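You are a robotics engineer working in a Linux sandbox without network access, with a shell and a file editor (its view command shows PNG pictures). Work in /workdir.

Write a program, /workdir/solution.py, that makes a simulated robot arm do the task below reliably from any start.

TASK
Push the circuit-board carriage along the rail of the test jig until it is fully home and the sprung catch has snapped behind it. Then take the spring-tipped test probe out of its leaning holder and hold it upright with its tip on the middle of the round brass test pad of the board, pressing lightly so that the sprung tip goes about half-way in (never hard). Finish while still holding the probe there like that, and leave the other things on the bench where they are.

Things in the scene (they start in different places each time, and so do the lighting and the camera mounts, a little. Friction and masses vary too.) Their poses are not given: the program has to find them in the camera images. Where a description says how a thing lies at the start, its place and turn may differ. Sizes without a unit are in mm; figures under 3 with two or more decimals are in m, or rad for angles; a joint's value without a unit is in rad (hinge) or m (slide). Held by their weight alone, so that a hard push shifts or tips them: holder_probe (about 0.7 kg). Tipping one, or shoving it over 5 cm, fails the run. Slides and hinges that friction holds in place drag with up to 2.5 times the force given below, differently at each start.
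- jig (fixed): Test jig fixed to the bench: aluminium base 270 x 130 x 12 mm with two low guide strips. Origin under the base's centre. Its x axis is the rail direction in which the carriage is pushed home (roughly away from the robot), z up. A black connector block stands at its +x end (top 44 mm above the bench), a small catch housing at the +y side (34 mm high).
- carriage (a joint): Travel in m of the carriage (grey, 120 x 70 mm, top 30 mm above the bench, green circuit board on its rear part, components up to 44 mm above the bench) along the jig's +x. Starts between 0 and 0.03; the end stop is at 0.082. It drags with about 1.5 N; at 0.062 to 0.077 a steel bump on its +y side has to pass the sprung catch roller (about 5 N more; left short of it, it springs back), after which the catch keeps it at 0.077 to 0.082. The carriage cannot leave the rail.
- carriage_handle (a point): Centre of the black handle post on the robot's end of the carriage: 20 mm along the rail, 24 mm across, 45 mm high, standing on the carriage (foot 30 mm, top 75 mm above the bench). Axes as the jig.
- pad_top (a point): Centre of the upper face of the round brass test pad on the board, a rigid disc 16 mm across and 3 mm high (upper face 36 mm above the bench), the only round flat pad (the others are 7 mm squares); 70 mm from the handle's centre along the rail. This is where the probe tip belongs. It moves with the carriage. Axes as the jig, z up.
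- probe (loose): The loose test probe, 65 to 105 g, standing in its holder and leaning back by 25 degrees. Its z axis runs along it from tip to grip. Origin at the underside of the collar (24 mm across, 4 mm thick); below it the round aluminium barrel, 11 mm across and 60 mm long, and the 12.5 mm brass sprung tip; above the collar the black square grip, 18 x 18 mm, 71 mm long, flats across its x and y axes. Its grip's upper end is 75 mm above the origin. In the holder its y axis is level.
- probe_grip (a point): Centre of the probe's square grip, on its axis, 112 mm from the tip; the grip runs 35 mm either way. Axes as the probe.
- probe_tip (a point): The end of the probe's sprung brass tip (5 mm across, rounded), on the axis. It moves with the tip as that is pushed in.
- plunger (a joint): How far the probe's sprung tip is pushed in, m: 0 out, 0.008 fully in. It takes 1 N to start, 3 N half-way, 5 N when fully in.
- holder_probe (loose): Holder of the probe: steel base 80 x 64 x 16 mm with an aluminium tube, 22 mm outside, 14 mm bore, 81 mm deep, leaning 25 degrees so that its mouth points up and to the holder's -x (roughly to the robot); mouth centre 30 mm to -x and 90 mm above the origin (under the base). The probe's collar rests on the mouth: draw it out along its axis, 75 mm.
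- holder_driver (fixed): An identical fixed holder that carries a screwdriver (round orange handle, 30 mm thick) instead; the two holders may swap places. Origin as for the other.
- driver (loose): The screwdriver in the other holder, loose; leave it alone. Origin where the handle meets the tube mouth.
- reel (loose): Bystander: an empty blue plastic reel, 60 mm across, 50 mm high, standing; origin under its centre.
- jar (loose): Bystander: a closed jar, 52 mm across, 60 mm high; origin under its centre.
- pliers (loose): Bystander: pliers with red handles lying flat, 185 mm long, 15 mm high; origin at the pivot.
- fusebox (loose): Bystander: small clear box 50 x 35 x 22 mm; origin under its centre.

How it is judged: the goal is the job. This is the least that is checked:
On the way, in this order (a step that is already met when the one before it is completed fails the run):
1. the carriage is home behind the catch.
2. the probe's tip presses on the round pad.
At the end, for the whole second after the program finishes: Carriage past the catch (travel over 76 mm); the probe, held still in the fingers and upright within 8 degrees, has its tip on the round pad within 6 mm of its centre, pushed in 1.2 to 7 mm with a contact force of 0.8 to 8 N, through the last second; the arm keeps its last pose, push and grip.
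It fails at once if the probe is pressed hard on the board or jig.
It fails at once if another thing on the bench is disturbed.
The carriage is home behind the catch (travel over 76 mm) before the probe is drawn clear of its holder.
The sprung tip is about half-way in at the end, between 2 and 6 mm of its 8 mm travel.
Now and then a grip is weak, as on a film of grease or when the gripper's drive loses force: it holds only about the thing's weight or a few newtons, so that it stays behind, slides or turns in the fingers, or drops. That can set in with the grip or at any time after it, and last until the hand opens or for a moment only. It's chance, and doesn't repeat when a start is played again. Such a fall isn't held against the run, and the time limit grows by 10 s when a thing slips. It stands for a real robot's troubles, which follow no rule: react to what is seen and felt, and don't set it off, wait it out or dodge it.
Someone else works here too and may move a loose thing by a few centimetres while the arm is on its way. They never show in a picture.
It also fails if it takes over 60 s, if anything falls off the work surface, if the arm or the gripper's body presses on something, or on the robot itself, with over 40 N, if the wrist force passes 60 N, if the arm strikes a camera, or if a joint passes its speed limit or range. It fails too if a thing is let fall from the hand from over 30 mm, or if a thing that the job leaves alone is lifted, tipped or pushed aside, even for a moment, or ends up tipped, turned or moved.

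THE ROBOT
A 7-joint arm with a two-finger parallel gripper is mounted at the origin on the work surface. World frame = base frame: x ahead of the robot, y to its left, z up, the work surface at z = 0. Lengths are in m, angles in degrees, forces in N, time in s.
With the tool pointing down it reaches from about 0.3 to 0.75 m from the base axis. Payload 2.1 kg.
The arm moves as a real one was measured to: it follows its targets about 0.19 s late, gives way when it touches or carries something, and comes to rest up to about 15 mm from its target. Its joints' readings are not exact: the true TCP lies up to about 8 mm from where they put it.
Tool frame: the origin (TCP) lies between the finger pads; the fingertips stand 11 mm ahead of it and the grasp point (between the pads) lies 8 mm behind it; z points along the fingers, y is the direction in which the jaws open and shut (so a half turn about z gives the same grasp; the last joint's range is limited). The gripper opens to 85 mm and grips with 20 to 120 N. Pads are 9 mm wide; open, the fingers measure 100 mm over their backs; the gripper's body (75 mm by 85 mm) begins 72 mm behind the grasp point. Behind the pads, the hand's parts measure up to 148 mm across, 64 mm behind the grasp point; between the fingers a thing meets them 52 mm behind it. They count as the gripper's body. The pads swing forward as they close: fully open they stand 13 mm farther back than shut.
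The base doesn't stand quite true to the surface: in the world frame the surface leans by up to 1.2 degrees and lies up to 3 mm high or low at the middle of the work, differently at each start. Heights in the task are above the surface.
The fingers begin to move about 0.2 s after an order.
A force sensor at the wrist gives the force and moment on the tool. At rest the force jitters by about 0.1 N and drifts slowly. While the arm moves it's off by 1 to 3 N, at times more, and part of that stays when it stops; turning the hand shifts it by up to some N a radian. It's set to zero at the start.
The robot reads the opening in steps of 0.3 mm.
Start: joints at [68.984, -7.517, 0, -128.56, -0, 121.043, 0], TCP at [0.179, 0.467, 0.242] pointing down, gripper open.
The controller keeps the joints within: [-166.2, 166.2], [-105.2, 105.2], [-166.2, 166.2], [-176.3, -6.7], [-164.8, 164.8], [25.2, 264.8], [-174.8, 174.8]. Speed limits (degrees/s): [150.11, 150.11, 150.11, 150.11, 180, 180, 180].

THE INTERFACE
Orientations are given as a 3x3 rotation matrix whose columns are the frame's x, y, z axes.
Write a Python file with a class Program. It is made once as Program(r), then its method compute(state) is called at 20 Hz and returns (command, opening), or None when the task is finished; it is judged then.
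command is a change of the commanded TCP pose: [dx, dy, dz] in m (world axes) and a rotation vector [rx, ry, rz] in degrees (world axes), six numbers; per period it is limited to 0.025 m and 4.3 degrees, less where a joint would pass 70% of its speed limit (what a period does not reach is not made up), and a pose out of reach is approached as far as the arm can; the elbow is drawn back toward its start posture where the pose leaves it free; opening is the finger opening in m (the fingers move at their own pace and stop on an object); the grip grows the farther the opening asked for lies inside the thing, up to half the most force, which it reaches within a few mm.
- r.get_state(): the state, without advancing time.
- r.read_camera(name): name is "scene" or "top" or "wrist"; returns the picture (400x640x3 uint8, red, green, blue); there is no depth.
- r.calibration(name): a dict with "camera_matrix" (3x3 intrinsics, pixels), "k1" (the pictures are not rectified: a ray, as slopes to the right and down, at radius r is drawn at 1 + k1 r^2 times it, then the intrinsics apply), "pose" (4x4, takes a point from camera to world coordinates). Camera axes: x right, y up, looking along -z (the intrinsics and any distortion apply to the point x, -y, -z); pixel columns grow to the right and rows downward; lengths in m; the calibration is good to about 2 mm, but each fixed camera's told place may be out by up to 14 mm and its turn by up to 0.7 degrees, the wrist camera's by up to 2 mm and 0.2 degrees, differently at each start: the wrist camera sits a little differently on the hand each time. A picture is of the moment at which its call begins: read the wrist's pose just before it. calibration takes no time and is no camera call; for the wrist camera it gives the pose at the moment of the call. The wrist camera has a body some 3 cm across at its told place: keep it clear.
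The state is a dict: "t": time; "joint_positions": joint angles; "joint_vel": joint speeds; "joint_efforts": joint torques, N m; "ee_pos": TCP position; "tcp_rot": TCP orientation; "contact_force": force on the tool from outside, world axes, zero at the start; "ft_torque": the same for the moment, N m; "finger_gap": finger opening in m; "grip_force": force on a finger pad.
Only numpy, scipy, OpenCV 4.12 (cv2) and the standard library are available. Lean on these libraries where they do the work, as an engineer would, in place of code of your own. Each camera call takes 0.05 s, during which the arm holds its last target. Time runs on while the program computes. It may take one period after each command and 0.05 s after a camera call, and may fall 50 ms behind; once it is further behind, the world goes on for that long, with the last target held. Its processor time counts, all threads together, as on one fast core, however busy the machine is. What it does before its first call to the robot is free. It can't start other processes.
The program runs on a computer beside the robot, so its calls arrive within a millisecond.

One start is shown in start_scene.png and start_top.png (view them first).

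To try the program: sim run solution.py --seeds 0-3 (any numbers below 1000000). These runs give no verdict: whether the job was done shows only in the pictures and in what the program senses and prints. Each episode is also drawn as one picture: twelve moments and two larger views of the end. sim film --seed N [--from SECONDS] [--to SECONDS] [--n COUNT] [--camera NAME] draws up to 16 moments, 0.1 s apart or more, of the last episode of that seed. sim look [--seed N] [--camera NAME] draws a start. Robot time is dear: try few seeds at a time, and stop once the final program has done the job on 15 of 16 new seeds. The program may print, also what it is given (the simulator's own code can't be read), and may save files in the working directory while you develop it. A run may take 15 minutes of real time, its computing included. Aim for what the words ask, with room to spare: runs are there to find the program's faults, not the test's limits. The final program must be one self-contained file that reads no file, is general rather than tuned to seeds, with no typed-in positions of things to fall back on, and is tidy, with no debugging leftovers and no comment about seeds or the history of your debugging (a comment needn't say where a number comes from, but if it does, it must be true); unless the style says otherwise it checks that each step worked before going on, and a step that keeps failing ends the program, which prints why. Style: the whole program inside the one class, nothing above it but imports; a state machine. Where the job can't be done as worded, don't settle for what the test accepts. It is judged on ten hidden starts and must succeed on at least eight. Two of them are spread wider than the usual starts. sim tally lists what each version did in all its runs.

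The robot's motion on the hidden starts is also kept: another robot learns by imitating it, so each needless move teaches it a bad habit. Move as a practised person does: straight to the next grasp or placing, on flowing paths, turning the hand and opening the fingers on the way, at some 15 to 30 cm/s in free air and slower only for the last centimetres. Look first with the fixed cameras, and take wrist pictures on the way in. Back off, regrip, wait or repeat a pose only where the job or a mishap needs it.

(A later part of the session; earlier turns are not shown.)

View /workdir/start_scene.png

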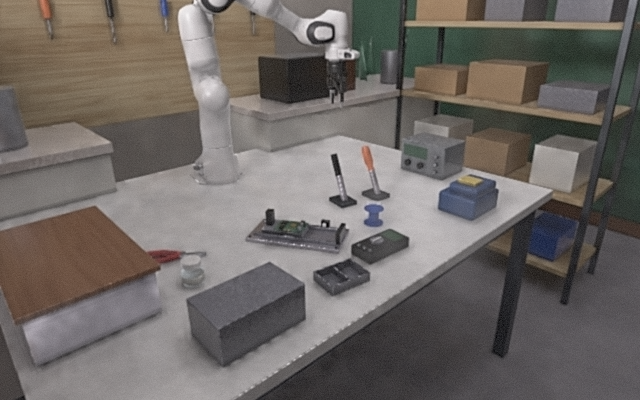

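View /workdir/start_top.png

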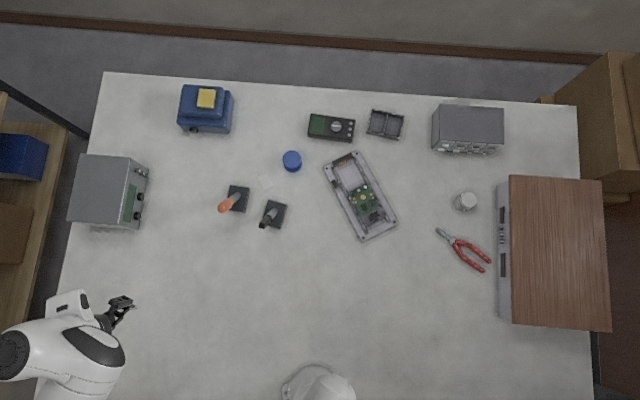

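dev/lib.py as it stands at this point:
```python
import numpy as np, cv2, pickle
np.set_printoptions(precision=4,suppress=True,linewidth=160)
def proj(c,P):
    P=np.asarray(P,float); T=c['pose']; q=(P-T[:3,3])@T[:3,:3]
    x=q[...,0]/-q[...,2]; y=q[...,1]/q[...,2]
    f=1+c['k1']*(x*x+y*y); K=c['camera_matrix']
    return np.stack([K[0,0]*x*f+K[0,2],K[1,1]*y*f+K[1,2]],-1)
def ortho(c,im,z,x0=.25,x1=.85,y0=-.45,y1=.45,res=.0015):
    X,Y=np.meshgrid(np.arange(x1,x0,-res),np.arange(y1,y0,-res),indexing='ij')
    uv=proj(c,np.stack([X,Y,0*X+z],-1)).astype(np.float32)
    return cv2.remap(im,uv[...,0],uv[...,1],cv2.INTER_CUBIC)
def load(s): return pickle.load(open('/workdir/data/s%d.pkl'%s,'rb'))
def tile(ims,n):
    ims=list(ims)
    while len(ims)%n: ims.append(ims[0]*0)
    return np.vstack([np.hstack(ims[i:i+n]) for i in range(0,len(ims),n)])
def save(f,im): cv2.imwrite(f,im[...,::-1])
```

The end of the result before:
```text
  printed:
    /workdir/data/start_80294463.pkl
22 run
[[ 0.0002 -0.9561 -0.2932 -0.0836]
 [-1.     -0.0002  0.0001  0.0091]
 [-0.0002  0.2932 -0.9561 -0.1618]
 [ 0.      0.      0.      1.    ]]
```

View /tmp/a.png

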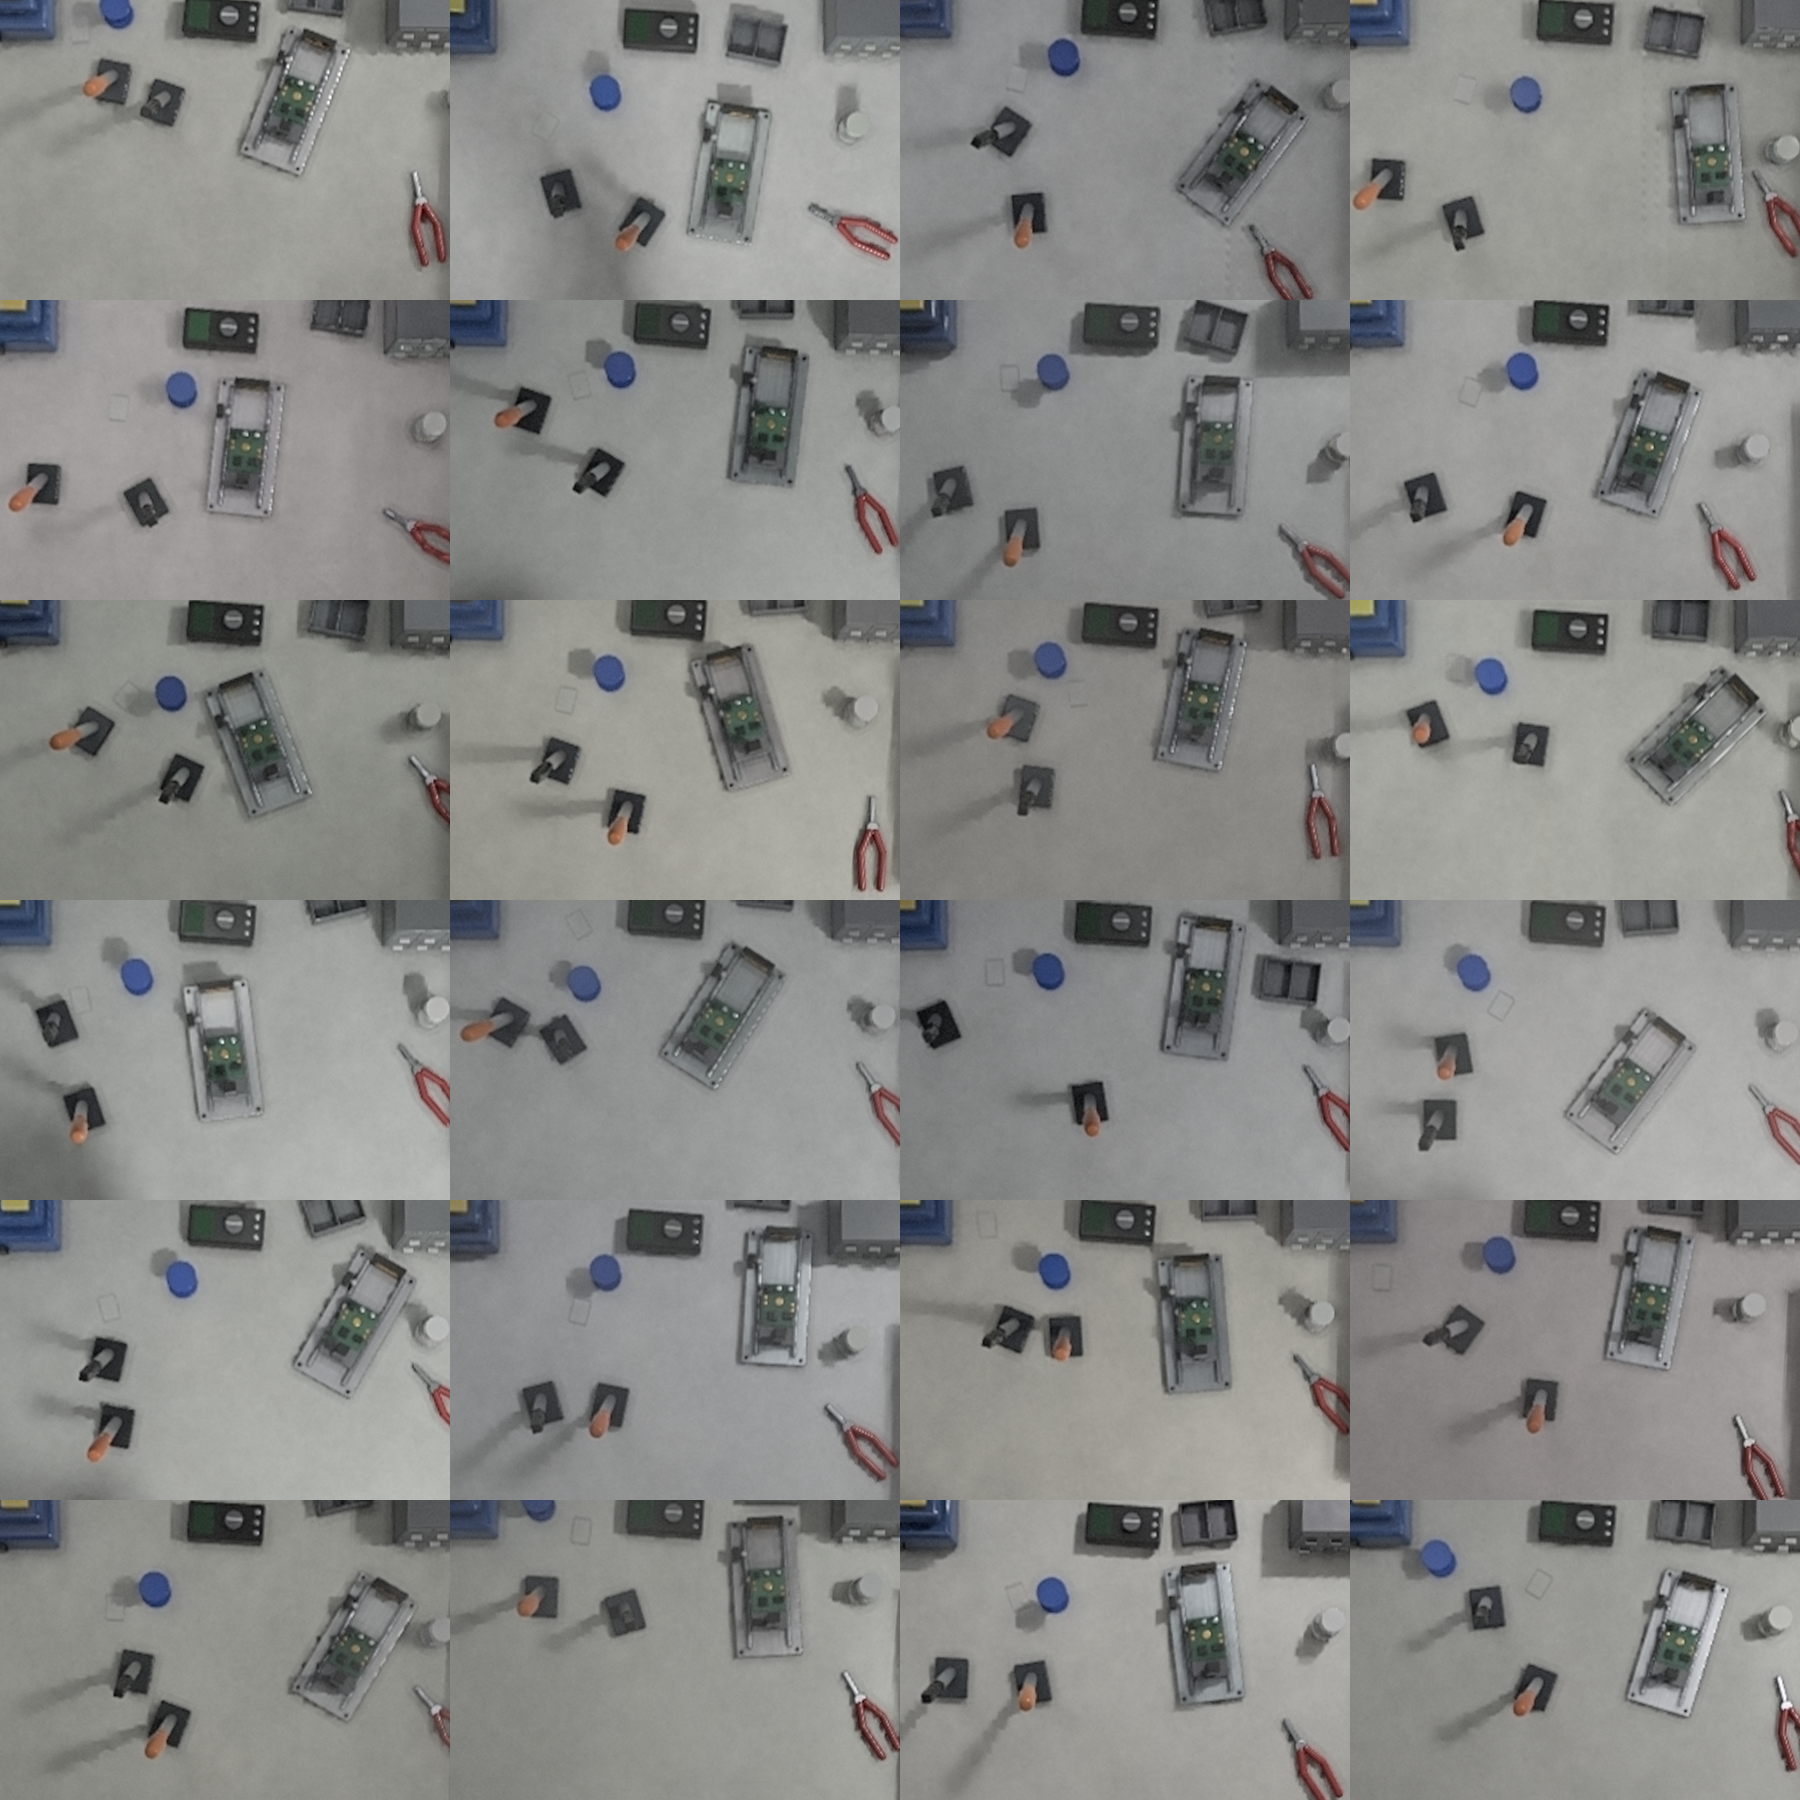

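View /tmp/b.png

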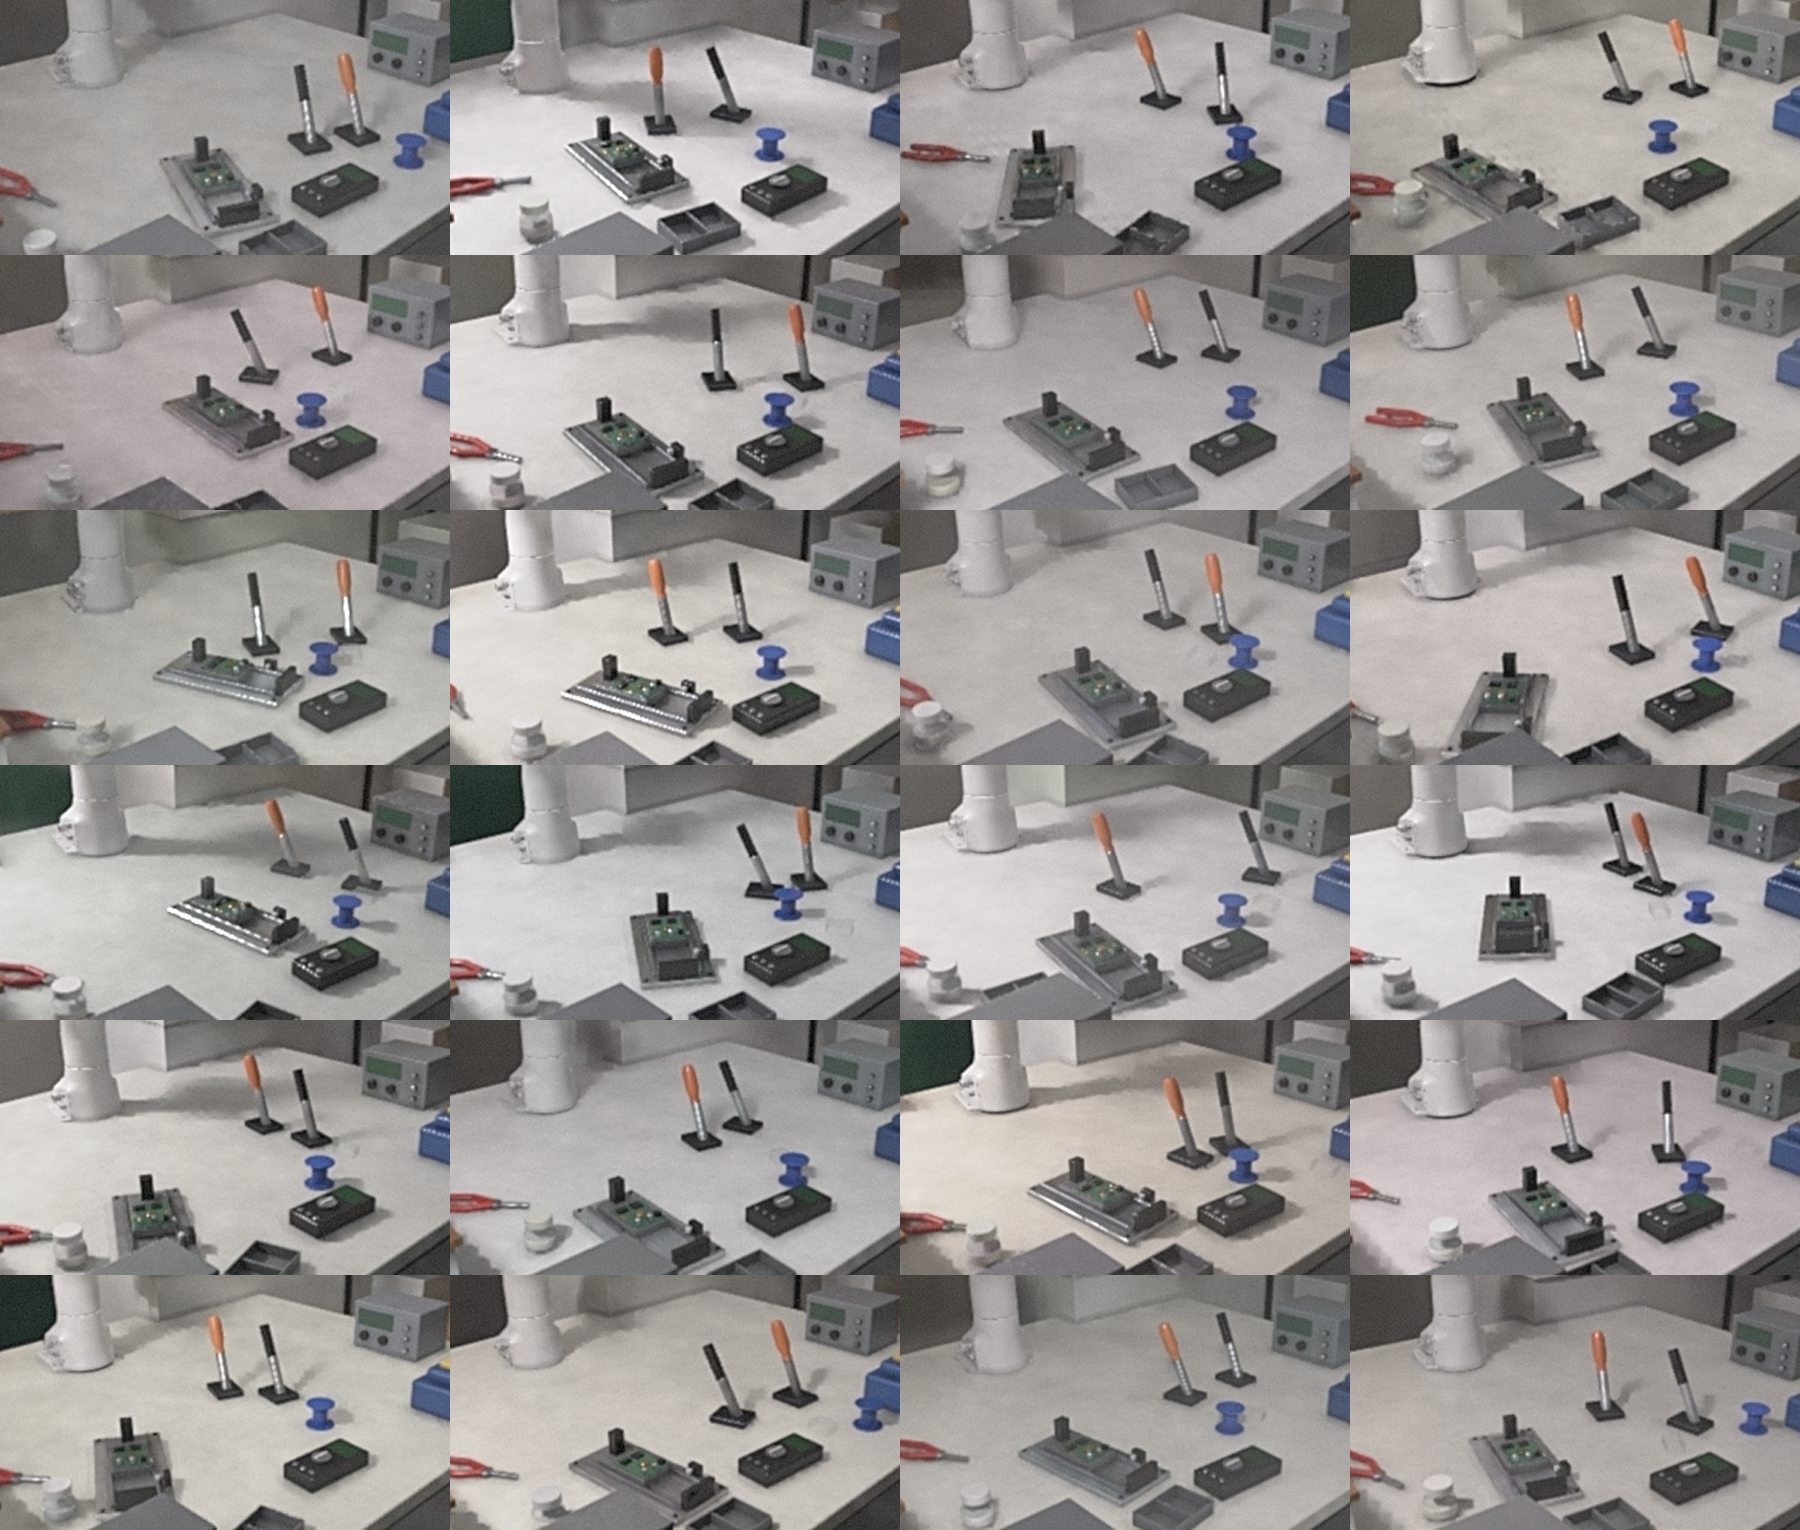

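```bash
cd /workdir; cat > dev/ex1.py <<'E'
import numpy as np, pickle
from scipy.spatial.transform import Rotation as Ro
def R(yaw,tilt=0): return Ro.from_euler('ZY',[yaw,-tilt],degrees=True).as_matrix()@np.diag([1,-1,-1.])
class Program:
    def __init__(s, r):
        s.r=r; st=r.get_state(); s.p=st['ee_pos'].copy(); s.R=st['tcp_rot'].copy(); s.log=[]; s.ims=[]; s.g=s.run(); s.o=.085
    def snap(s):
        st=s.r.get_state(); c=s.r.calibration('wrist'); s.ims.append((st,c,s.r.read_camera('wrist')))
    def mv(s,p,Rt,T,wait=.6,lin=False):
        p0,R0,t0=s.p.copy(),s.R.copy(),s.st['t']; rv=Ro.from_matrix(Rt@R0.T).as_rotvec()
        while s.st['t']<t0+T+wait:
            u=min(1,(s.st['t']-t0+.05)/T)
            if not lin:u=u*u*(3-2*u)
            yield p0+(np.array(p)-p0)*u, Ro.from_rotvec(rv*u).as_matrix()@R0
    def run(s):
        yield from s.mv([.47,-.11,.25],R(-4),3); s.snap()
        yield from s.mv([.52,-.11,.14],R(-4),1); s.snap()
        yield from s.mv([.54,-.11,.10],R(-4),1); s.snap()
        yield from s.mv([.54,-.11,.15],R(-4),.8,1)
        yield from s.mv([.54,-.11,.135],R(-4),2,1,True)
        s.o=0
        yield from s.mv([.39,-.10,.13],R(-4),1); s.snap()
        s.o=.05
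        yield from s.mv([.39,-.10,.26],R(-4),1); s.snap()
        yield from s.mv([.37,.21,.25],R(12,25),2); s.snap()
        yield from s.mv([.395,.215,.20],R(12,25),1); s.snap()
    def compute(s, st):
        s.st=st
        try: p,Rt=next(s.g)
        except StopIteration:
            pickle.dump((s.log,s.ims),open('/workdir/data/ex1.pkl','wb')); return None
        d=np.r_[p-s.p,Ro.from_matrix(Rt@s.R.T).as_rotvec(degrees=True)]; s.p,s.R=p,Rt
        s.log.append((st,p,Rt)); return d,s.o
E
time sim run dev/ex1.py --seeds 1; cd dev; python3 -c "
import matplotlib" ; python3 -c "
from lib import *
from scipy.spatial.transform import Rotation as Ro
log,ims=pickle.load(open('../data/ex1.pkl','rb'))
save('/tmp/a.png',tile([i[2] for i in ims],3))
for st,p,R in log[::2]: print('%.2f'%st['t'],(p*1e3).round(1),((st['ee_pos']-p)*1e3).round(1),Ro.from_matrix(st['tcp_rot']@R.T).as_rotvec(degrees=True).round(1),st['contact_force'].round(2),round(st['finger_gap']*1e3,1))
"
```

View /tmp/a.png

```text
seed 1: ran (20.4 s)
  peaks (forces smoothed over 0.04 s; joint_speed as a share of its limit): {'wrist_N': 0.95, 'joint_speed': 0.27}
seed 1 drawn, picture: /workdir/pics/film_25_1.png
1 run
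0.00 [179.4 466.  242.2] [-0.2  0.5 -0. ] [-0.   0.   0.1] [0. 0. 0.] 85.3
0.10 [181.3 462.3 242.3] [-2.1  4.2 -0.1] [0.  0.  0.5] [ 0.17 -0.    0.06] 85.3
0.20 [184.9 455.1 242.4] [-5.7 11.3 -0.2] [-0.   0.   1.4] [-0.18  0.09  0.05] 85.3
0.30 [190.2 444.8 242.5] [-9.9 20.5 -1.1] [-0.1  0.   2.6] [-0.48  0.59  0.38] 85.0
0.40 [196.9 431.4 242.7] [-13.2  30.1  -3. ] [-0.3  0.2  3.7] [-0.15  0.55  0.81] 85.0
0.50 [204.9 415.4 242.9] [-15.6  38.8  -4.9] [-0.5  0.3  4.8] [-0.37  1.86  0.62] 85.0
0.60 [214.2 397.  243.1] [-17.4  46.4  -5.9] [-0.6  0.5  5.6] [-0.1   1.16 -0.18] 85.0
0.70 [224.6 376.4 243.4] [-19.1  53.1  -6. ] [-0.5  0.7  6.3] [ 0.29  0.53 -1.53] 85.0
0.80 [236.  353.9 243.7] [-20.8  58.9  -5.6] [-0.4  0.9  6.9] [-0.48 -0.22  0.18] 85.0
0.90 [248.2 329.7 244.1] [-21.7  63.7  -5.2] [-0.3  0.9  7.4] [-0.2   1.    0.01] 85.0
1.00 [261.1 304.  244.4] [-22.3  67.5  -4.8] [-0.1  0.9  7.9] [-0.07 -0.18  1.48] 85.0
1.10 [274.6 277.3 244.8] [-22.9  70.1  -4.6] [-0.1  0.8  8.3] [-1.85  0.5  -0.24] 85.0
1.20 [288.6 249.6 245.1] [-23.5  71.7  -4.4] [-0.1  0.8  8.6] [-0.05  0.38 -0.84] 85.0
1.30 [302.9 221.3 245.5] [-24.   72.5  -4.1] [-0.   0.8  8.9] [-0.78  0.3   2.22] 85.0
1.40 [317.3 192.6 245.9] [-24.5  72.7  -3.8] [0.1 0.7 9. ] [ 1.16  0.96 -0.76] 85.0
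1.50 [331.9 163.8 246.3] [-25.1  72.3  -3.5] [0.2 0.7 9. ] [-0.19  0.04 -0.42] 85.0
1.60 [346.3 135.1 246.7] [-25.6  71.4  -3.2] [0.3 0.5 8.8] [-1.29  2.7  -1.88] 85.0
1.70 [360.6 106.8 247.1] [-26.2  70.3  -2.9] [0.4 0.4 8.4] [-1.53 -0.89 -0.73] 85.0
1.80 [374.6  79.2 247.4] [-26.7  68.8  -2.6] [0.5 0.2 7.9] [-0.89  1.62  2.41] 85.0
1.90 [388.1  52.4 247.8] [-28.9  66.5  -3.6] [0.5 0.2 7.5] [0.74 0.88 1.55] 85.0
2.00 [401.   26.8 248.2] [-32.5  63.8  -4.4] [0.7 0.2 7.1] [-0.19  0.33 -1.11] 85.0
2.10 [413.2   2.6 248.5] [-35.   61.1  -3.5] [0.9 0.1 6.7] [-0.34  0.28 -0.35] 85.0
2.20 [424.6 -19.9 248.8] [-36.2  58.2  -1.9] [ 1.1 -0.   6.3] [ 1.01  1.27 -1.67] 85.0
2.30 [435.  -40.5 249.1] [-36.1  54.3  -0.6] [ 1.1 -0.1  5.8] [1.35 0.44 0.54] 85.0
2.40 [444.3 -59.  249.3] [-34.6  49.2   0.1] [ 0.9 -0.2  5.3] [ 0.27 -1.27  1.85] 85.0
2.50 [452.3 -75.  249.5] [-32.3  42.8   0.3] [ 0.4 -0.2  4.8] [0.8  0.74 0.25] 85.0
2.60 [459.  -88.3 249.7] [-29.6  35.9   0.1] [-0.1 -0.2  4.1] [-0.84  0.7   0.67] 85.0
2.70 [464.3 -98.7 249.8] [-26.4  29.5  -0.2] [-0.3 -0.1  3.4] [-0.05 -1.33  1.09] 85.0
2.80 [ 467.9 -105.8  249.9] [-22.7  22.7  -0.4] [-0.4  0.   2.5] [-0.43 -0.55  1.38] 85.0
2.90 [ 469.8 -109.5  250. ] [-18.4  15.1  -0.8] [-0.4  0.2  1.5] [-0.72  0.25  0.06] 85.0
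3.00 [ 470. -110.  250.] [-13.8   6.7  -1.3] [-0.4  0.3  0.5] [-0.97 -0.62 -0.1 ] 85.0
3.10 [ 470. -110.  250.] [-10.5   0.9  -1.9] [-0.5  0.4 -0.2] [-0.35 -0.51 -0.22] 85.0
3.20 [ 470. -110.  250.] [-8.6 -1.3 -2.3] [-0.5  0.5 -0.5] [ 0.36 -0.1  -0.4 ] 85.0
3.30 [ 470. -110.  250.] [-7.7 -1.2 -2.5] [-0.6  0.5 -0.6] [-0.41 -0.02 -0.07] 85.0
3.40 [ 470. -110.  250.] [-7.3 -0.4 -2.5] [-0.6  0.6 -0.6] [-0.31  0.18  0.33] 85.0
3.50 [ 470. -110.  250.] [-7.2  0.  -2.3] [-0.6  0.6 -0.6] [-0.34  0.53 -0.03] 85.0
3.60 [ 470.4 -110.   249.2] [-7.5  0.  -1.3] [-0.6  0.6 -0.6] [-0.18  0.4  -0.33] 85.0
3.75 [ 475.2 -110.   238.6] [-12.5  -0.3   9.5] [-0.6  0.6 -0.6] [ 0.11  0.4  -0.18] 85.0
3.85 [ 480.8 -110.   226.2] [-17.5  -0.3  21.1] [-0.6  0.5 -0.6] [-0.39  0.64  0.  ] 85.0
3.95 [ 487.6 -110.   211.3] [-21.1  -0.1  32.2] [-0.5  0.3 -0.6] [-1.69 -0.18 -0.84] 85.0
4.05 [ 495. -110.  195.] [-23.4   0.1  40. ] [-0.5  0.2 -0.6] [-0.37  1.08  1.02] 85.0
4.15 [ 502.4 -110.   178.7] [-24.4   0.4  43.3] [-0.5  0.1 -0.6] [ 0.04 -0.33  1.16] 85.0
4.25 [ 509.2 -110.   163.8] [-24.4   0.9  42. ] [-0.5  0.2 -0.6] [-0.25 -1.07 -0.24] 85.0
4.35 [ 514.8 -110.   151.4] [-23.8   1.4  36.4] [-0.5  0.3 -0.5] [ 0.67 -0.22  0.88] 85.0
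4.45 [ 518.6 -110.   143.1] [-22.2   1.8  27.4] [-0.5  0.5 -0.5] [-0.61  0.13  0.45] 85.0
4.55 [ 520. -110.  140.] [-18.5   1.7  15.8] [-0.6  0.6 -0.5] [1.39 0.37 0.46] 85.0
4.65 [ 520. -110.  140.] [-14.1   1.3   4.8] [-0.6  0.8 -0.5] [ 0.89 -0.62 -0.28] 85.0
4.75 [ 520. -110.  140.] [-11.1   0.7  -1.6] [-0.7  1.  -0.5] [ 0.38  0.42 -0.21] 85.0
4.85 [ 520. -110.  140.] [-9.3  0.1 -3.6] [-0.8  1.  -0.5] [ 0.29  0.28 -0.07] 85.0
4.95 [ 520. -110.  140.] [-8.  -0.3 -3. ] [-0.8  0.9 -0.6] [-0.57 -0.34  0.05] 85.0
5.05 [ 520. -110.  140.] [-7.  -0.6 -2.2] [-0.7  0.8 -0.6] [-0.6   0.11  0.25] 85.0
5.15 [ 520. -110.  140.] [-6.6 -0.7 -1.9] [-0.7  0.7 -0.6] [-0.2   0.2   0.47] 85.0
5.30 [ 521.2 -110.   137.6] [-7.7 -0.5  0.5] [-0.7  0.7 -0.6] [-0.26  0.19  0.27] 85.0
5.40 [ 523.1 -110.   133.8] [-9.6 -0.4  4.3] [-0.6  0.7 -0.6] [-0.35  0.1   0.22] 85.0
5.50 [ 525.6 -110.   128.7] [-12.1  -0.2   9. ] [-0.6  0.7 -0.6] [-0.43 -0.02  0.47] 85.0
5.60 [ 528.5 -110.   123. ] [-14.2  -0.   13.1] [-0.6  0.7 -0.5] [-0.71  0.65  0.11] 85.0
5.70 [ 531.5 -110.   117. ] [-15.8   0.   15.5] [-0.7  0.7 -0.5] [-0.78 -0.05 -0.09] 85.0
5.80 [ 534.4 -110.   111.3] [-16.6   0.1  16.1] [-0.7  0.7 -0.5] [-0.19  0.15 -0.02] 85.0
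5.90 [ 536.9 -110.   106.2] [-16.6   0.2  15. ] [-0.7  0.7 -0.5] [-0.96  0.68 -0.15] 85.0
6.00 [ 538.8 -110.   102.4] [-15.8   0.2  12.6] [-0.7  0.7 -0.5] [-1.31 -0.74  0.43] 85.0
6.10 [ 539.9 -110.   100.3] [-14.2   0.2   8.9] [-0.8  0.8 -0.5] [-0.5   0.56  0.03] 85.0
6.20 [ 540. -110.  100.] [-12.    0.1   4.4] [-0.8  0.8 -0.5] [-0.71  0.83  0.12] 85.0
6.30 [ 540. -110.  100.] [-10.3  -0.1   1. ] [-0.8  0.9 -0.5] [-0.15  0.2  -0.61] 85.0
6.40 [ 540. -110.  100.] [-9.2 -0.3 -0.6] [-0.8  0.9 -0.5] [-0.43  0.45  0.05] 85.0
6.50 [ 540. -110.  100.] [-8.6 -0.4 -0.8] [-0.7  0.9 -0.5] [-0.12 -0.05 -0.24] 85.0
6.60 [ 540. -110.  100.] [-8.  -0.4 -0.5] [-0.7  0.8 -0.5] [-0.09  0.37 -0.15] 85.0
6.70 [ 540. -110.  100.] [-7.7 -0.3 -0.3] [-0.7  0.8 -0.5] [-0.42 -0.06  0.23] 85.0
6.80 [ 540.  -110.   100.6] [-7.6 -0.2 -0.8] [-0.6  0.8 -0.5] [-0.32  0.37 -0.26] 85.0
6.95 [ 540.  -110.   107.8] [-7.6  0.  -8.1] [-0.5  0.8 -0.5] [-0.24  0.45 -0.02] 85.0
7.05 [ 540.  -110.   115.8] [ -7.   -0.  -15.8] [-0.5  0.7 -0.5] [ 0.03  0.14 -0.55] 85.0
7.15 [ 540. -110.  125.] [ -4.6  -0.4 -23.1] [-0.5  0.5 -0.5] [-0.71  1.17 -0.09] 85.0
7.25 [ 540.  -110.   134.2] [ -1.2  -0.9 -28.5] [-0.6  0.1 -0.5] [-0.43 -0.09 -0.71] 85.0
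7.35 [ 540.  -110.   142.2] [  0.8  -1.  -30.1] [-0.5 -0.1 -0.5] [-1.31 -0.48 -0.08] 85.0
7.45 [ 540.  -110.   147.9] [  2.   -0.8 -27. ] [-0.4 -0.2 -0.6] [0.16 0.27 0.85] 85.0
7.55 [ 540. -110.  150.] [  2.7  -0.6 -19.6] [-0.3 -0.3 -0.6] [-0.72 -0.65  0.23] 85.0
7.65 [ 540. -110.  150.] [  2.9  -0.2 -11.5] [-0.2 -0.4 -0.6] [-0.48 -0.67  0.67] 85.0
7.75 [ 540. -110.  150.] [ 2.6  0.  -6.6] [-0.1 -0.5 -0.6] [-0.6  -0.68  1.25] 85.0
7.85 [ 540. -110.  150.] [ 2.3  0.2 -4.9] [-0.1 -0.5 -0.6] [-0.58  0.41  0.37] 85.0
7.95 [ 540. -110.  150.] [ 2.1  0.4 -4.9] [-0.1 -0.5 -0.6] [-0.09  0.02  0.24] 85.0
8.05 [ 540. -110.  150.] [ 2.   0.5 -5. ] [-0.  -0.5 -0.6] [-0.29  0.28 -0.04] 85.0
8.15 [ 540. -110.  150.] [ 2.   0.6 -5. ] [-0.  -0.5 -0.6] [-0.18  0.06  0.31] 85.0
8.25 [ 540. -110.  150.] [ 2.   0.6 -5. ] [ 0.  -0.5 -0.6] [-0.28  0.02  0.07] 85.0
8.35 [ 540. -110.  150.] [ 2.   0.7 -5.1] [ 0.  -0.5 -0.6] [-0.26  0.    0.16] 85.0
8.45 [ 540. -110.  150.] [ 2.   0.8 -5.1] [ 0.  -0.5 -0.6] [-0.11  0.17  0.02] 85.0
8.55 [ 540. -110.  150.] [ 2.   0.8 -5.1] [ 0.1 -0.5 -0.6] [-0.25  0.23  0.33] 85.0
8.65 [ 540.  -110.   149.2] [ 2.   0.9 -4.3] [ 0.1 -0.5 -0.6] [-0.33  0.14  0.11] 85.0
8.75 [ 540.  -110.   148.5] [ 2.   0.9 -3.6] [ 0.1 -0.5 -0.6] [-0.19  0.06  0.28] 85.0
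8.85 [ 540.  -110.   147.8] [ 2.1  1.  -2.9] [ 0.1 -0.5 -0.6] [-0.27  0.14  0.17] 85.0
8.95 [ 540. -110.  147.] [ 2.1  1.  -2.1] [ 0.1 -0.5 -0.6] [-0.36  0.14  0.18] 85.0
9.05 [ 540.  -110.   146.2] [ 2.1  1.1 -1.4] [ 0.1 -0.5 -0.6] [-0.31  0.1   0.16] 85.0
9.15 [ 540.  -110.   145.5] [ 2.1  1.1 -0.6] [ 0.2 -0.5 -0.6] [-0.19  0.14  0.31] 85.0
9.25 [ 540.  -110.   144.8] [2.1 1.1 0.1] [ 0.2 -0.5 -0.6] [-0.14  0.23  0.19] 85.0
9.35 [ 540. -110.  144.] [2.1 1.2 0.9] [ 0.2 -0.5 -0.6] [-0.39  0.01  0.2 ] 85.0
9.45 [ 540.  -110.   143.3] [2.1 1.2 1.5] [ 0.2 -0.5 -0.6] [-0.43  0.11  0.3 ] 85.0
9.55 [ 540.  -110.   142.5] [2.  1.3 2. ] [ 0.2 -0.5 -0.6] [-0.15  0.39  0.31] 85.0
9.65 [ 540.  -110.   141.8] [1.8 1.3 2.2] [ 0.2 -0.4 -0.6] [-0.17 -0.02  0.23] 85.0
9.75 [ 540. -110.  141.] [1.5 1.4 2.2] [ 0.3 -0.3 -0.6] [-0.32  0.25  0.64] 85.0
9.85 [ 540.  -110.   140.2] [1.3 1.5 2.2] [ 0.3 -0.3 -0.6] [-0.58  0.09  0.35] 85.0
9.95 [ 540.  -110.   139.5] [1.1 1.5 2.2] [ 0.3 -0.2 -0.6] [-0.62  0.11 -0.26] 85.0
10.05 [ 540.  -110.   138.7] [0.8 1.6 2.3] [ 0.3 -0.1 -0.6] [-0.03  0.31  0.38] 85.0
10.15 [ 540. -110.  138.] [0.6 1.7 2.4] [ 0.3 -0.1 -0.6] [-0.16  0.05  0.47] 85.0
10.25 [ 540.  -110.   137.2] [0.4 1.7 2.5] [ 0.4  0.  -0.6] [-0.08 -0.02  0.18] 85.0
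10.35 [ 540.  -110.   136.5] [0.2 1.8 2.6] [ 0.4  0.1 -0.6] [-0.22 -0.15  0.22] 85.0
10.45 [ 540.  -110.   135.8] [-0.1  1.8  2.6] [ 0.4  0.1 -0.6] [-0.14  0.28  0.64] 85.0
10.55 [ 540. -110.  135.] [-0.3  1.9  2.7] [ 0.4  0.2 -0.6] [-0.08  0.08 -0.04] 85.0
10.65 [ 540. -110.  135.] [-0.5  2.   2.1] [ 0.4  0.3 -0.6] [-0.09  0.15  0.03] 85.0
10.75 [ 540. -110.  135.] [-0.7  2.   1.4] [ 0.5  0.3 -0.6] [-0.05  0.29 -0.09] 85.0
10.85 [ 540. -110.  135.] [-0.9  2.1  1. ] [ 0.5  0.4 -0.6] [-0.27  0.38  0.22] 85.0
10.95 [ 540. -110.  135.] [-0.9  2.1  0.9] [ 0.5  0.4 -0.6] [0.03 0.27 0.17] 85.0
11.05 [ 540. -110.  135.] [-0.9  2.1  0.9] [ 0.5  0.4 -0.6] [-0.06  0.29  0.09] 85.0
11.15 [ 540. -110.  135.] [-0.9  2.1  0.9] [ 0.5  0.4 -0.6] [ 0.01  0.2  -0.15] 85.0
11.25 [ 540. -110.  135.] [-0.9  2.2  0.9] [ 0.5  0.4 -0.6] [0.06 0.19 0.11] 85.0
11.35 [ 540. -110.  135.] [-0.9  2.2  0.9] [ 0.5  0.4 -0.6] [ 0.13  0.14 -0.13] 85.0
11.45 [ 540. -110.  135.] [-0.9  2.2  0.9] [ 0.5  0.4 -0.6] [0.1  0.08 0.03] 85.0
11.55 [ 540. -110.  135.] [-0.9  2.2  0.9] [ 0.5  0.4 -0.6] [0.16 0.16 0.16] 85.0
11.65 [ 535.8 -109.7  134.9] [3.3 2.  1.1] [ 0.5  0.4 -0.6] [ 0.08  0.1  -0.03] 85.0
11.75 [ 524.4 -109.   134.5] [14.6  1.2  1.3] [ 0.5  0.4 -0.6] [0.23 0.16 0.3 ] 85.0
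11.85 [ 507.6 -107.8  133.9] [29.7  0.1  0.5] [ 0.6  0.6 -0.6] [-0.16 -0.12  1.09] 79.0
11.95 [ 487.2 -106.5  133.2] [44.4 -1.2 -2.4] [ 0.6  0.9 -0.8] [ 1.21 -0.28  0.56] 64.1
12.05 [ 465.  -105.   132.5] [55.6 -2.2 -5.4] [ 0.7  1.2 -0.9] [ 1.65 -0.06 -0.47] 49.1
12.15 [ 442.8 -103.5  131.8] [61.6 -2.8 -7.2] [ 0.8  1.4 -1.1] [ 0.56  0.36 -1.  ] 34.2
12.25 [ 422.4 -102.2  131.1] [62.2 -3.  -7.5] [ 0.8  1.6 -1.2] [-0.25  0.88  0.03] 19.3
12.35 [ 405.6 -101.   130.5] [57.2 -2.7 -6.9] [ 0.9  1.7 -1.2] [ 0.82 -0.19 -0.86] 4.0
12.45 [ 394.2 -100.3  130.1] [47.  -1.7 -6. ] [ 0.9  1.8 -1.2] [-0.07  0.37  0.62] 0.0
12.55 [ 390. -100.  130.] [31.6 -0.1 -5.3] [ 0.9  1.8 -1.2] [0.07 0.37 1.5 ] 0.0
12.65 [ 390. -100.  130.] [16.1  1.7 -4.6] [ 0.8  1.6 -1.1] [-0.83  0.21  0.99] 0.0
12.75 [ 390. -100.  130.] [ 6.6  3.1 -3.6] [ 0.8  1.4 -1.1] [-1.84 -0.62  0.82] 0.0
12.85 [ 390. -100.  130.] [ 2.5  4.1 -2.6] [ 0.8  1.2 -1.1] [-0.35  0.5   0.19] 0.0
12.95 [ 390. -100.  130.] [ 1.2  4.5 -2. ] [ 0.8  1.  -1.1] [-0.32  0.41  0.54] 0.0
13.05 [ 390. -100.  130.] [ 1.1  4.5 -2. ] [ 0.7  1.  -1.1] [-0.23  0.07  0.13] 0.0
13.15 [ 390. -100.  130.] [ 1.1  4.4 -2. ] [ 0.7  1.  -1.1] [-0.28  0.09  0.09] 0.0
13.30 [ 390.  -100.   137.9] [ 1.1  4.2 -9.9] [ 0.7  1.  -1.1] [-0.18  0.33  0.24] 0.0
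13.40 [ 390.  -100.   150.3] [  1.1   4.1 -22.3] [ 0.7  1.  -1.1] [-0.19  0.01 -0.15] 0.0
13.50 [ 390.  -100.   166.6] [  2.1   3.8 -36.6] [ 0.7  0.7 -1.1] [-0.57  0.27 -0.47] 6.0
13.60 [ 390.  -100.   185.3] [  2.6   3.7 -48.8] [ 0.6  0.4 -1.1] [-0.58 -0.61 -1.19] 20.9
13.70 [ 390.  -100.   204.7] [  2.9   3.7 -55.9] [ 0.7  0.3 -1. ] [-0.56 -0.37 -2.19] 35.9
13.80 [ 390.  -100.   223.4] [  3.7   3.6 -56.7] [ 0.7  0.2 -1. ] [ 0.23 -1.42 -0.78] 49.5
13.90 [ 390.  -100.   239.7] [  4.5   3.4 -52.4] [ 0.7  0.  -1. ] [ 0.66 -0.23  0.13] 50.1
14.00 [ 390.  -100.   252.1] [  4.8   3.4 -43.9] [ 0.8 -0.2 -1. ] [-0.3  -0.54  0.36] 50.1
14.10 [ 390.  -100.   259.1] [  4.5   3.4 -32. ] [ 0.7 -0.5 -1. ] [-0.3   0.33  1.06] 50.1
14.20 [ 390. -100.  260.] [  4.    3.5 -17.8] [ 0.7 -0.7 -1. ] [ 0.25 -0.05  2.28] 50.1
14.30 [ 390. -100.  260.] [ 3.5  3.6 -8. ] [ 0.7 -0.8 -1. ] [-0.3   0.04  0.97] 50.1
14.40 [ 390. -100.  260.] [ 3.1  3.6 -4.1] [ 0.7 -0.9 -1. ] [-0.52  0.24  0.87] 50.1
14.50 [ 390. -100.  260.] [ 2.6  3.7 -3.9] [ 0.7 -0.8 -1. ] [-0.71  0.6  -0.48] 50.1
14.60 [ 390. -100.  260.] [ 2.4  3.7 -4. ] [ 0.7 -0.7 -1. ] [-0.18  0.33 -0.34] 50.1
14.70 [ 390. -100.  260.] [ 2.3  3.7 -4. ] [ 0.7 -0.7 -1. ] [-0.04  0.33 -0.02] 50.1
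14.80 [390.  -99.4 260. ] [ 2.2  3.1 -4. ] [ 0.6 -0.6 -1. ] [-0.35  0.36 -0.2 ] 50.1
14.95 [389.4 -91.3 259.7] [ 2.7 -5.  -3.8] [ 0.6  0.  -1.4] [-0.29  0.23 -0.08] 50.1
15.05 [388.8 -81.2 259.4] [  3.5 -14.7  -3.4] [ 0.5  0.9 -1.8] [-0.59  0.04 -0.08] 50.1
15.15 [387.9 -67.8 259. ] [  4.9 -25.7  -2.9] [ 0.2  2.  -2.1] [-0.3  -1.   -0.14] 50.1
15.25 [386.9 -51.6 258.4] [  5.7 -36.7  -2.4] [-0.2  3.3 -2.2] [-0.16 -0.51 -0.41] 50.1
15.35 [385.7 -33.  257.8] [  6.  -45.   -1.9] [-0.4  4.5 -2. ] [ 0.75 -1.27  0.2 ] 50.1
15.45 [384.4 -12.7 257.2] [  7.2 -50.3  -1.3] [-0.5  5.2 -1.8] [-1.03 -0.67  0.38] 50.1
15.55 [383.    9.1 256.5] [  8.2 -53.6  -0.8] [-0.6  5.7 -1.8] [-0.95  0.07  0.27] 50.1
15.65 [381.5  31.8 255.7] [  8.9 -55.4  -0.4] [-0.7  6.  -1.8] [-1.08  0.23 -0.46] 50.1
15.75 [380.  55. 255.] [  9.1 -56.1  -0.1] [-0.8  6.2 -1.8] [-0.08  1.43 -2.  ] 50.1
15.85 [378.5  78.2 254.3] [  8.9 -56.    0.1] [-1.   6.2 -1.8] [-0.66 -0.09  0.58] 50.1
15.95 [377.  100.9 253.5] [  8.4 -55.1   0.3] [-1.1  6.1 -1.8] [ 0.3  -0.57  0.46] 50.1
16.05 [375.6 122.7 252.8] [  7.6 -53.4   0.3] [-1.2  5.9 -1.7] [-0.81 -0.45 -1.16] 50.1
16.15 [374.3 143.  252.2] [  6.7 -50.8   0.2] [-1.2  5.6 -1.6] [-0.99  0.54  0.1 ] 50.1
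16.25 [373.1 161.6 251.6] [  5.7 -47.3   0.1] [-1.3  5.1 -1.5] [-0.71  1.11 -1.18] 50.1
16.35 [372.1 177.8 251. ] [  4.7 -42.9  -0. ] [-1.3  4.6 -1.3] [-1.42 -0.02  0.05] 50.1
16.45 [371.2 191.2 250.6] [  3.7 -37.6  -0.2] [-1.4  4.1 -1. ] [-0.18  1.04 -0.46] 50.1
16.55 [370.6 201.3 250.3] [  2.6 -31.6  -0.2] [-1.4  3.4 -0.7] [-0.72  0.14 -1.02] 50.1
16.65 [370.1 207.8 250.1] [  1.3 -24.7   0.3] [-1.4  2.5 -0.4] [-0.58  0.13  0.11] 50.1
16.75 [370. 210. 250.] [  0.  -16.5   0.7] [-1.3  1.7 -0. ] [-1.08  0.91  0.44] 50.1
16.85 [370. 210. 250.] [-1.  -9.3  0.7] [-1.2  1.   0.3] [-0.07  0.66 -0.72] 50.1
16.95 [370. 210. 250.] [-1.4 -5.6  0.5] [-1.   0.8  0.4] [-0.73  0.25  0.44] 50.1
17.05 [370. 210. 250.] [-1.3 -4.6  0.2] [-0.9  0.7  0.4] [-0.31  0.01  0.06] 50.1
17.15 [370. 210. 250.] [-1.1 -4.3 -0. ] [-0.8  0.7  0.4] [-0.07  0.26 -0.08] 50.1
17.25 [370. 210. 250.] [-1.1 -4.  -0.2] [-0.8  0.7  0.3] [-0.29  0.13 -0.22] 50.1
17.35 [370. 210. 250.] [-1.3 -3.4 -0.4] [-0.7  0.8  0.3] [-0.26 -0.05 -0.6 ] 50.1
17.45 [370.2 210.  249.6] [-1.8 -2.8 -0. ] [-0.6  0.8  0.3] [-0.29  0.27  0.2 ] 50.1
17.60 [372.6 210.5 244.8] [-4.3 -3.   4.9] [-0.5  0.8  0.2] [-0.19  0.    0.09] 50.1
17.70 [375.4 211.1 239.2] [-6.7 -3.5 10.3] [-0.5  0.7  0.2] [-0.12  0.63 -0.12] 50.1
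17.80 [378.8 211.8 232.4] [-8.7 -4.2 15.1] [-0.5  0.5  0.2] [-0.52  0.2   0.32] 50.1
17.90 [382.5 212.5 225. ] [-10.5  -4.7  18.3] [-0.5  0.4  0.2] [0.07 0.51 0.34] 50.1
18.00 [386.2 213.2 217.6] [-11.9  -4.6  19.6] [-0.5  0.4  0.3] [-0.47  0.06  0.36] 50.1
18.10 [389.6 213.9 210.8] [-12.8  -4.   19.3] [-0.4  0.4  0.4] [0.53 0.01 0.1 ] 50.1
18.20 [392.4 214.5 205.2] [-12.9  -3.1  17.3] [-0.3  0.4  0.4] [0.24 0.2  0.45] 50.1
18.30 [394.3 214.9 201.4] [-11.6  -2.7  13.8] [-0.3  0.5  0.5] [ 0.18  0.74 -0.21] 50.1
18.40 [395. 215. 200.] [-9.2 -2.8  8.4] [-0.2  0.7  0.4] [ 0.68 -0.33 -0.31] 50.1
18.50 [395. 215. 200.] [-6.9 -3.   2.7] [-0.2  0.8  0.4] [-0.62  0.22  0.37] 50.1
18.60 [395. 215. 200.] [-5.9 -2.9 -1.3] [-0.2  0.9  0.4] [-0.39  0.08 -0.38] 50.1
18.70 [395. 215. 200.] [-5.7 -2.6 -3.2] [-0.3  1.   0.4] [ 0.09 -0.08 -0.09] 50.1
18.80 [395. 215. 200.] [-5.6 -2.5 -3.4] [-0.3  1.   0.4] [-0.07 -0.14 -0.17] 50.1
18.90 [395. 215. 200.] [-5.4 -2.5 -3.3] [-0.4  0.9  0.4] [-0.08 -0.28  0.17] 50.1
19.00 [395. 215. 200.] [-5.4 -2.6 -3.3] [-0.4  0.9  0.4] [-0.14 -0.14 -0.14] 50.1

real	0m28.920s
user	0m0.013s
sys	0m0.013s
Traceback (most recent call last):
  File "<string>", line 2, in <module>
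    import matplotlib
ModuleNotFoundError: No module named 'matplotlib'
```

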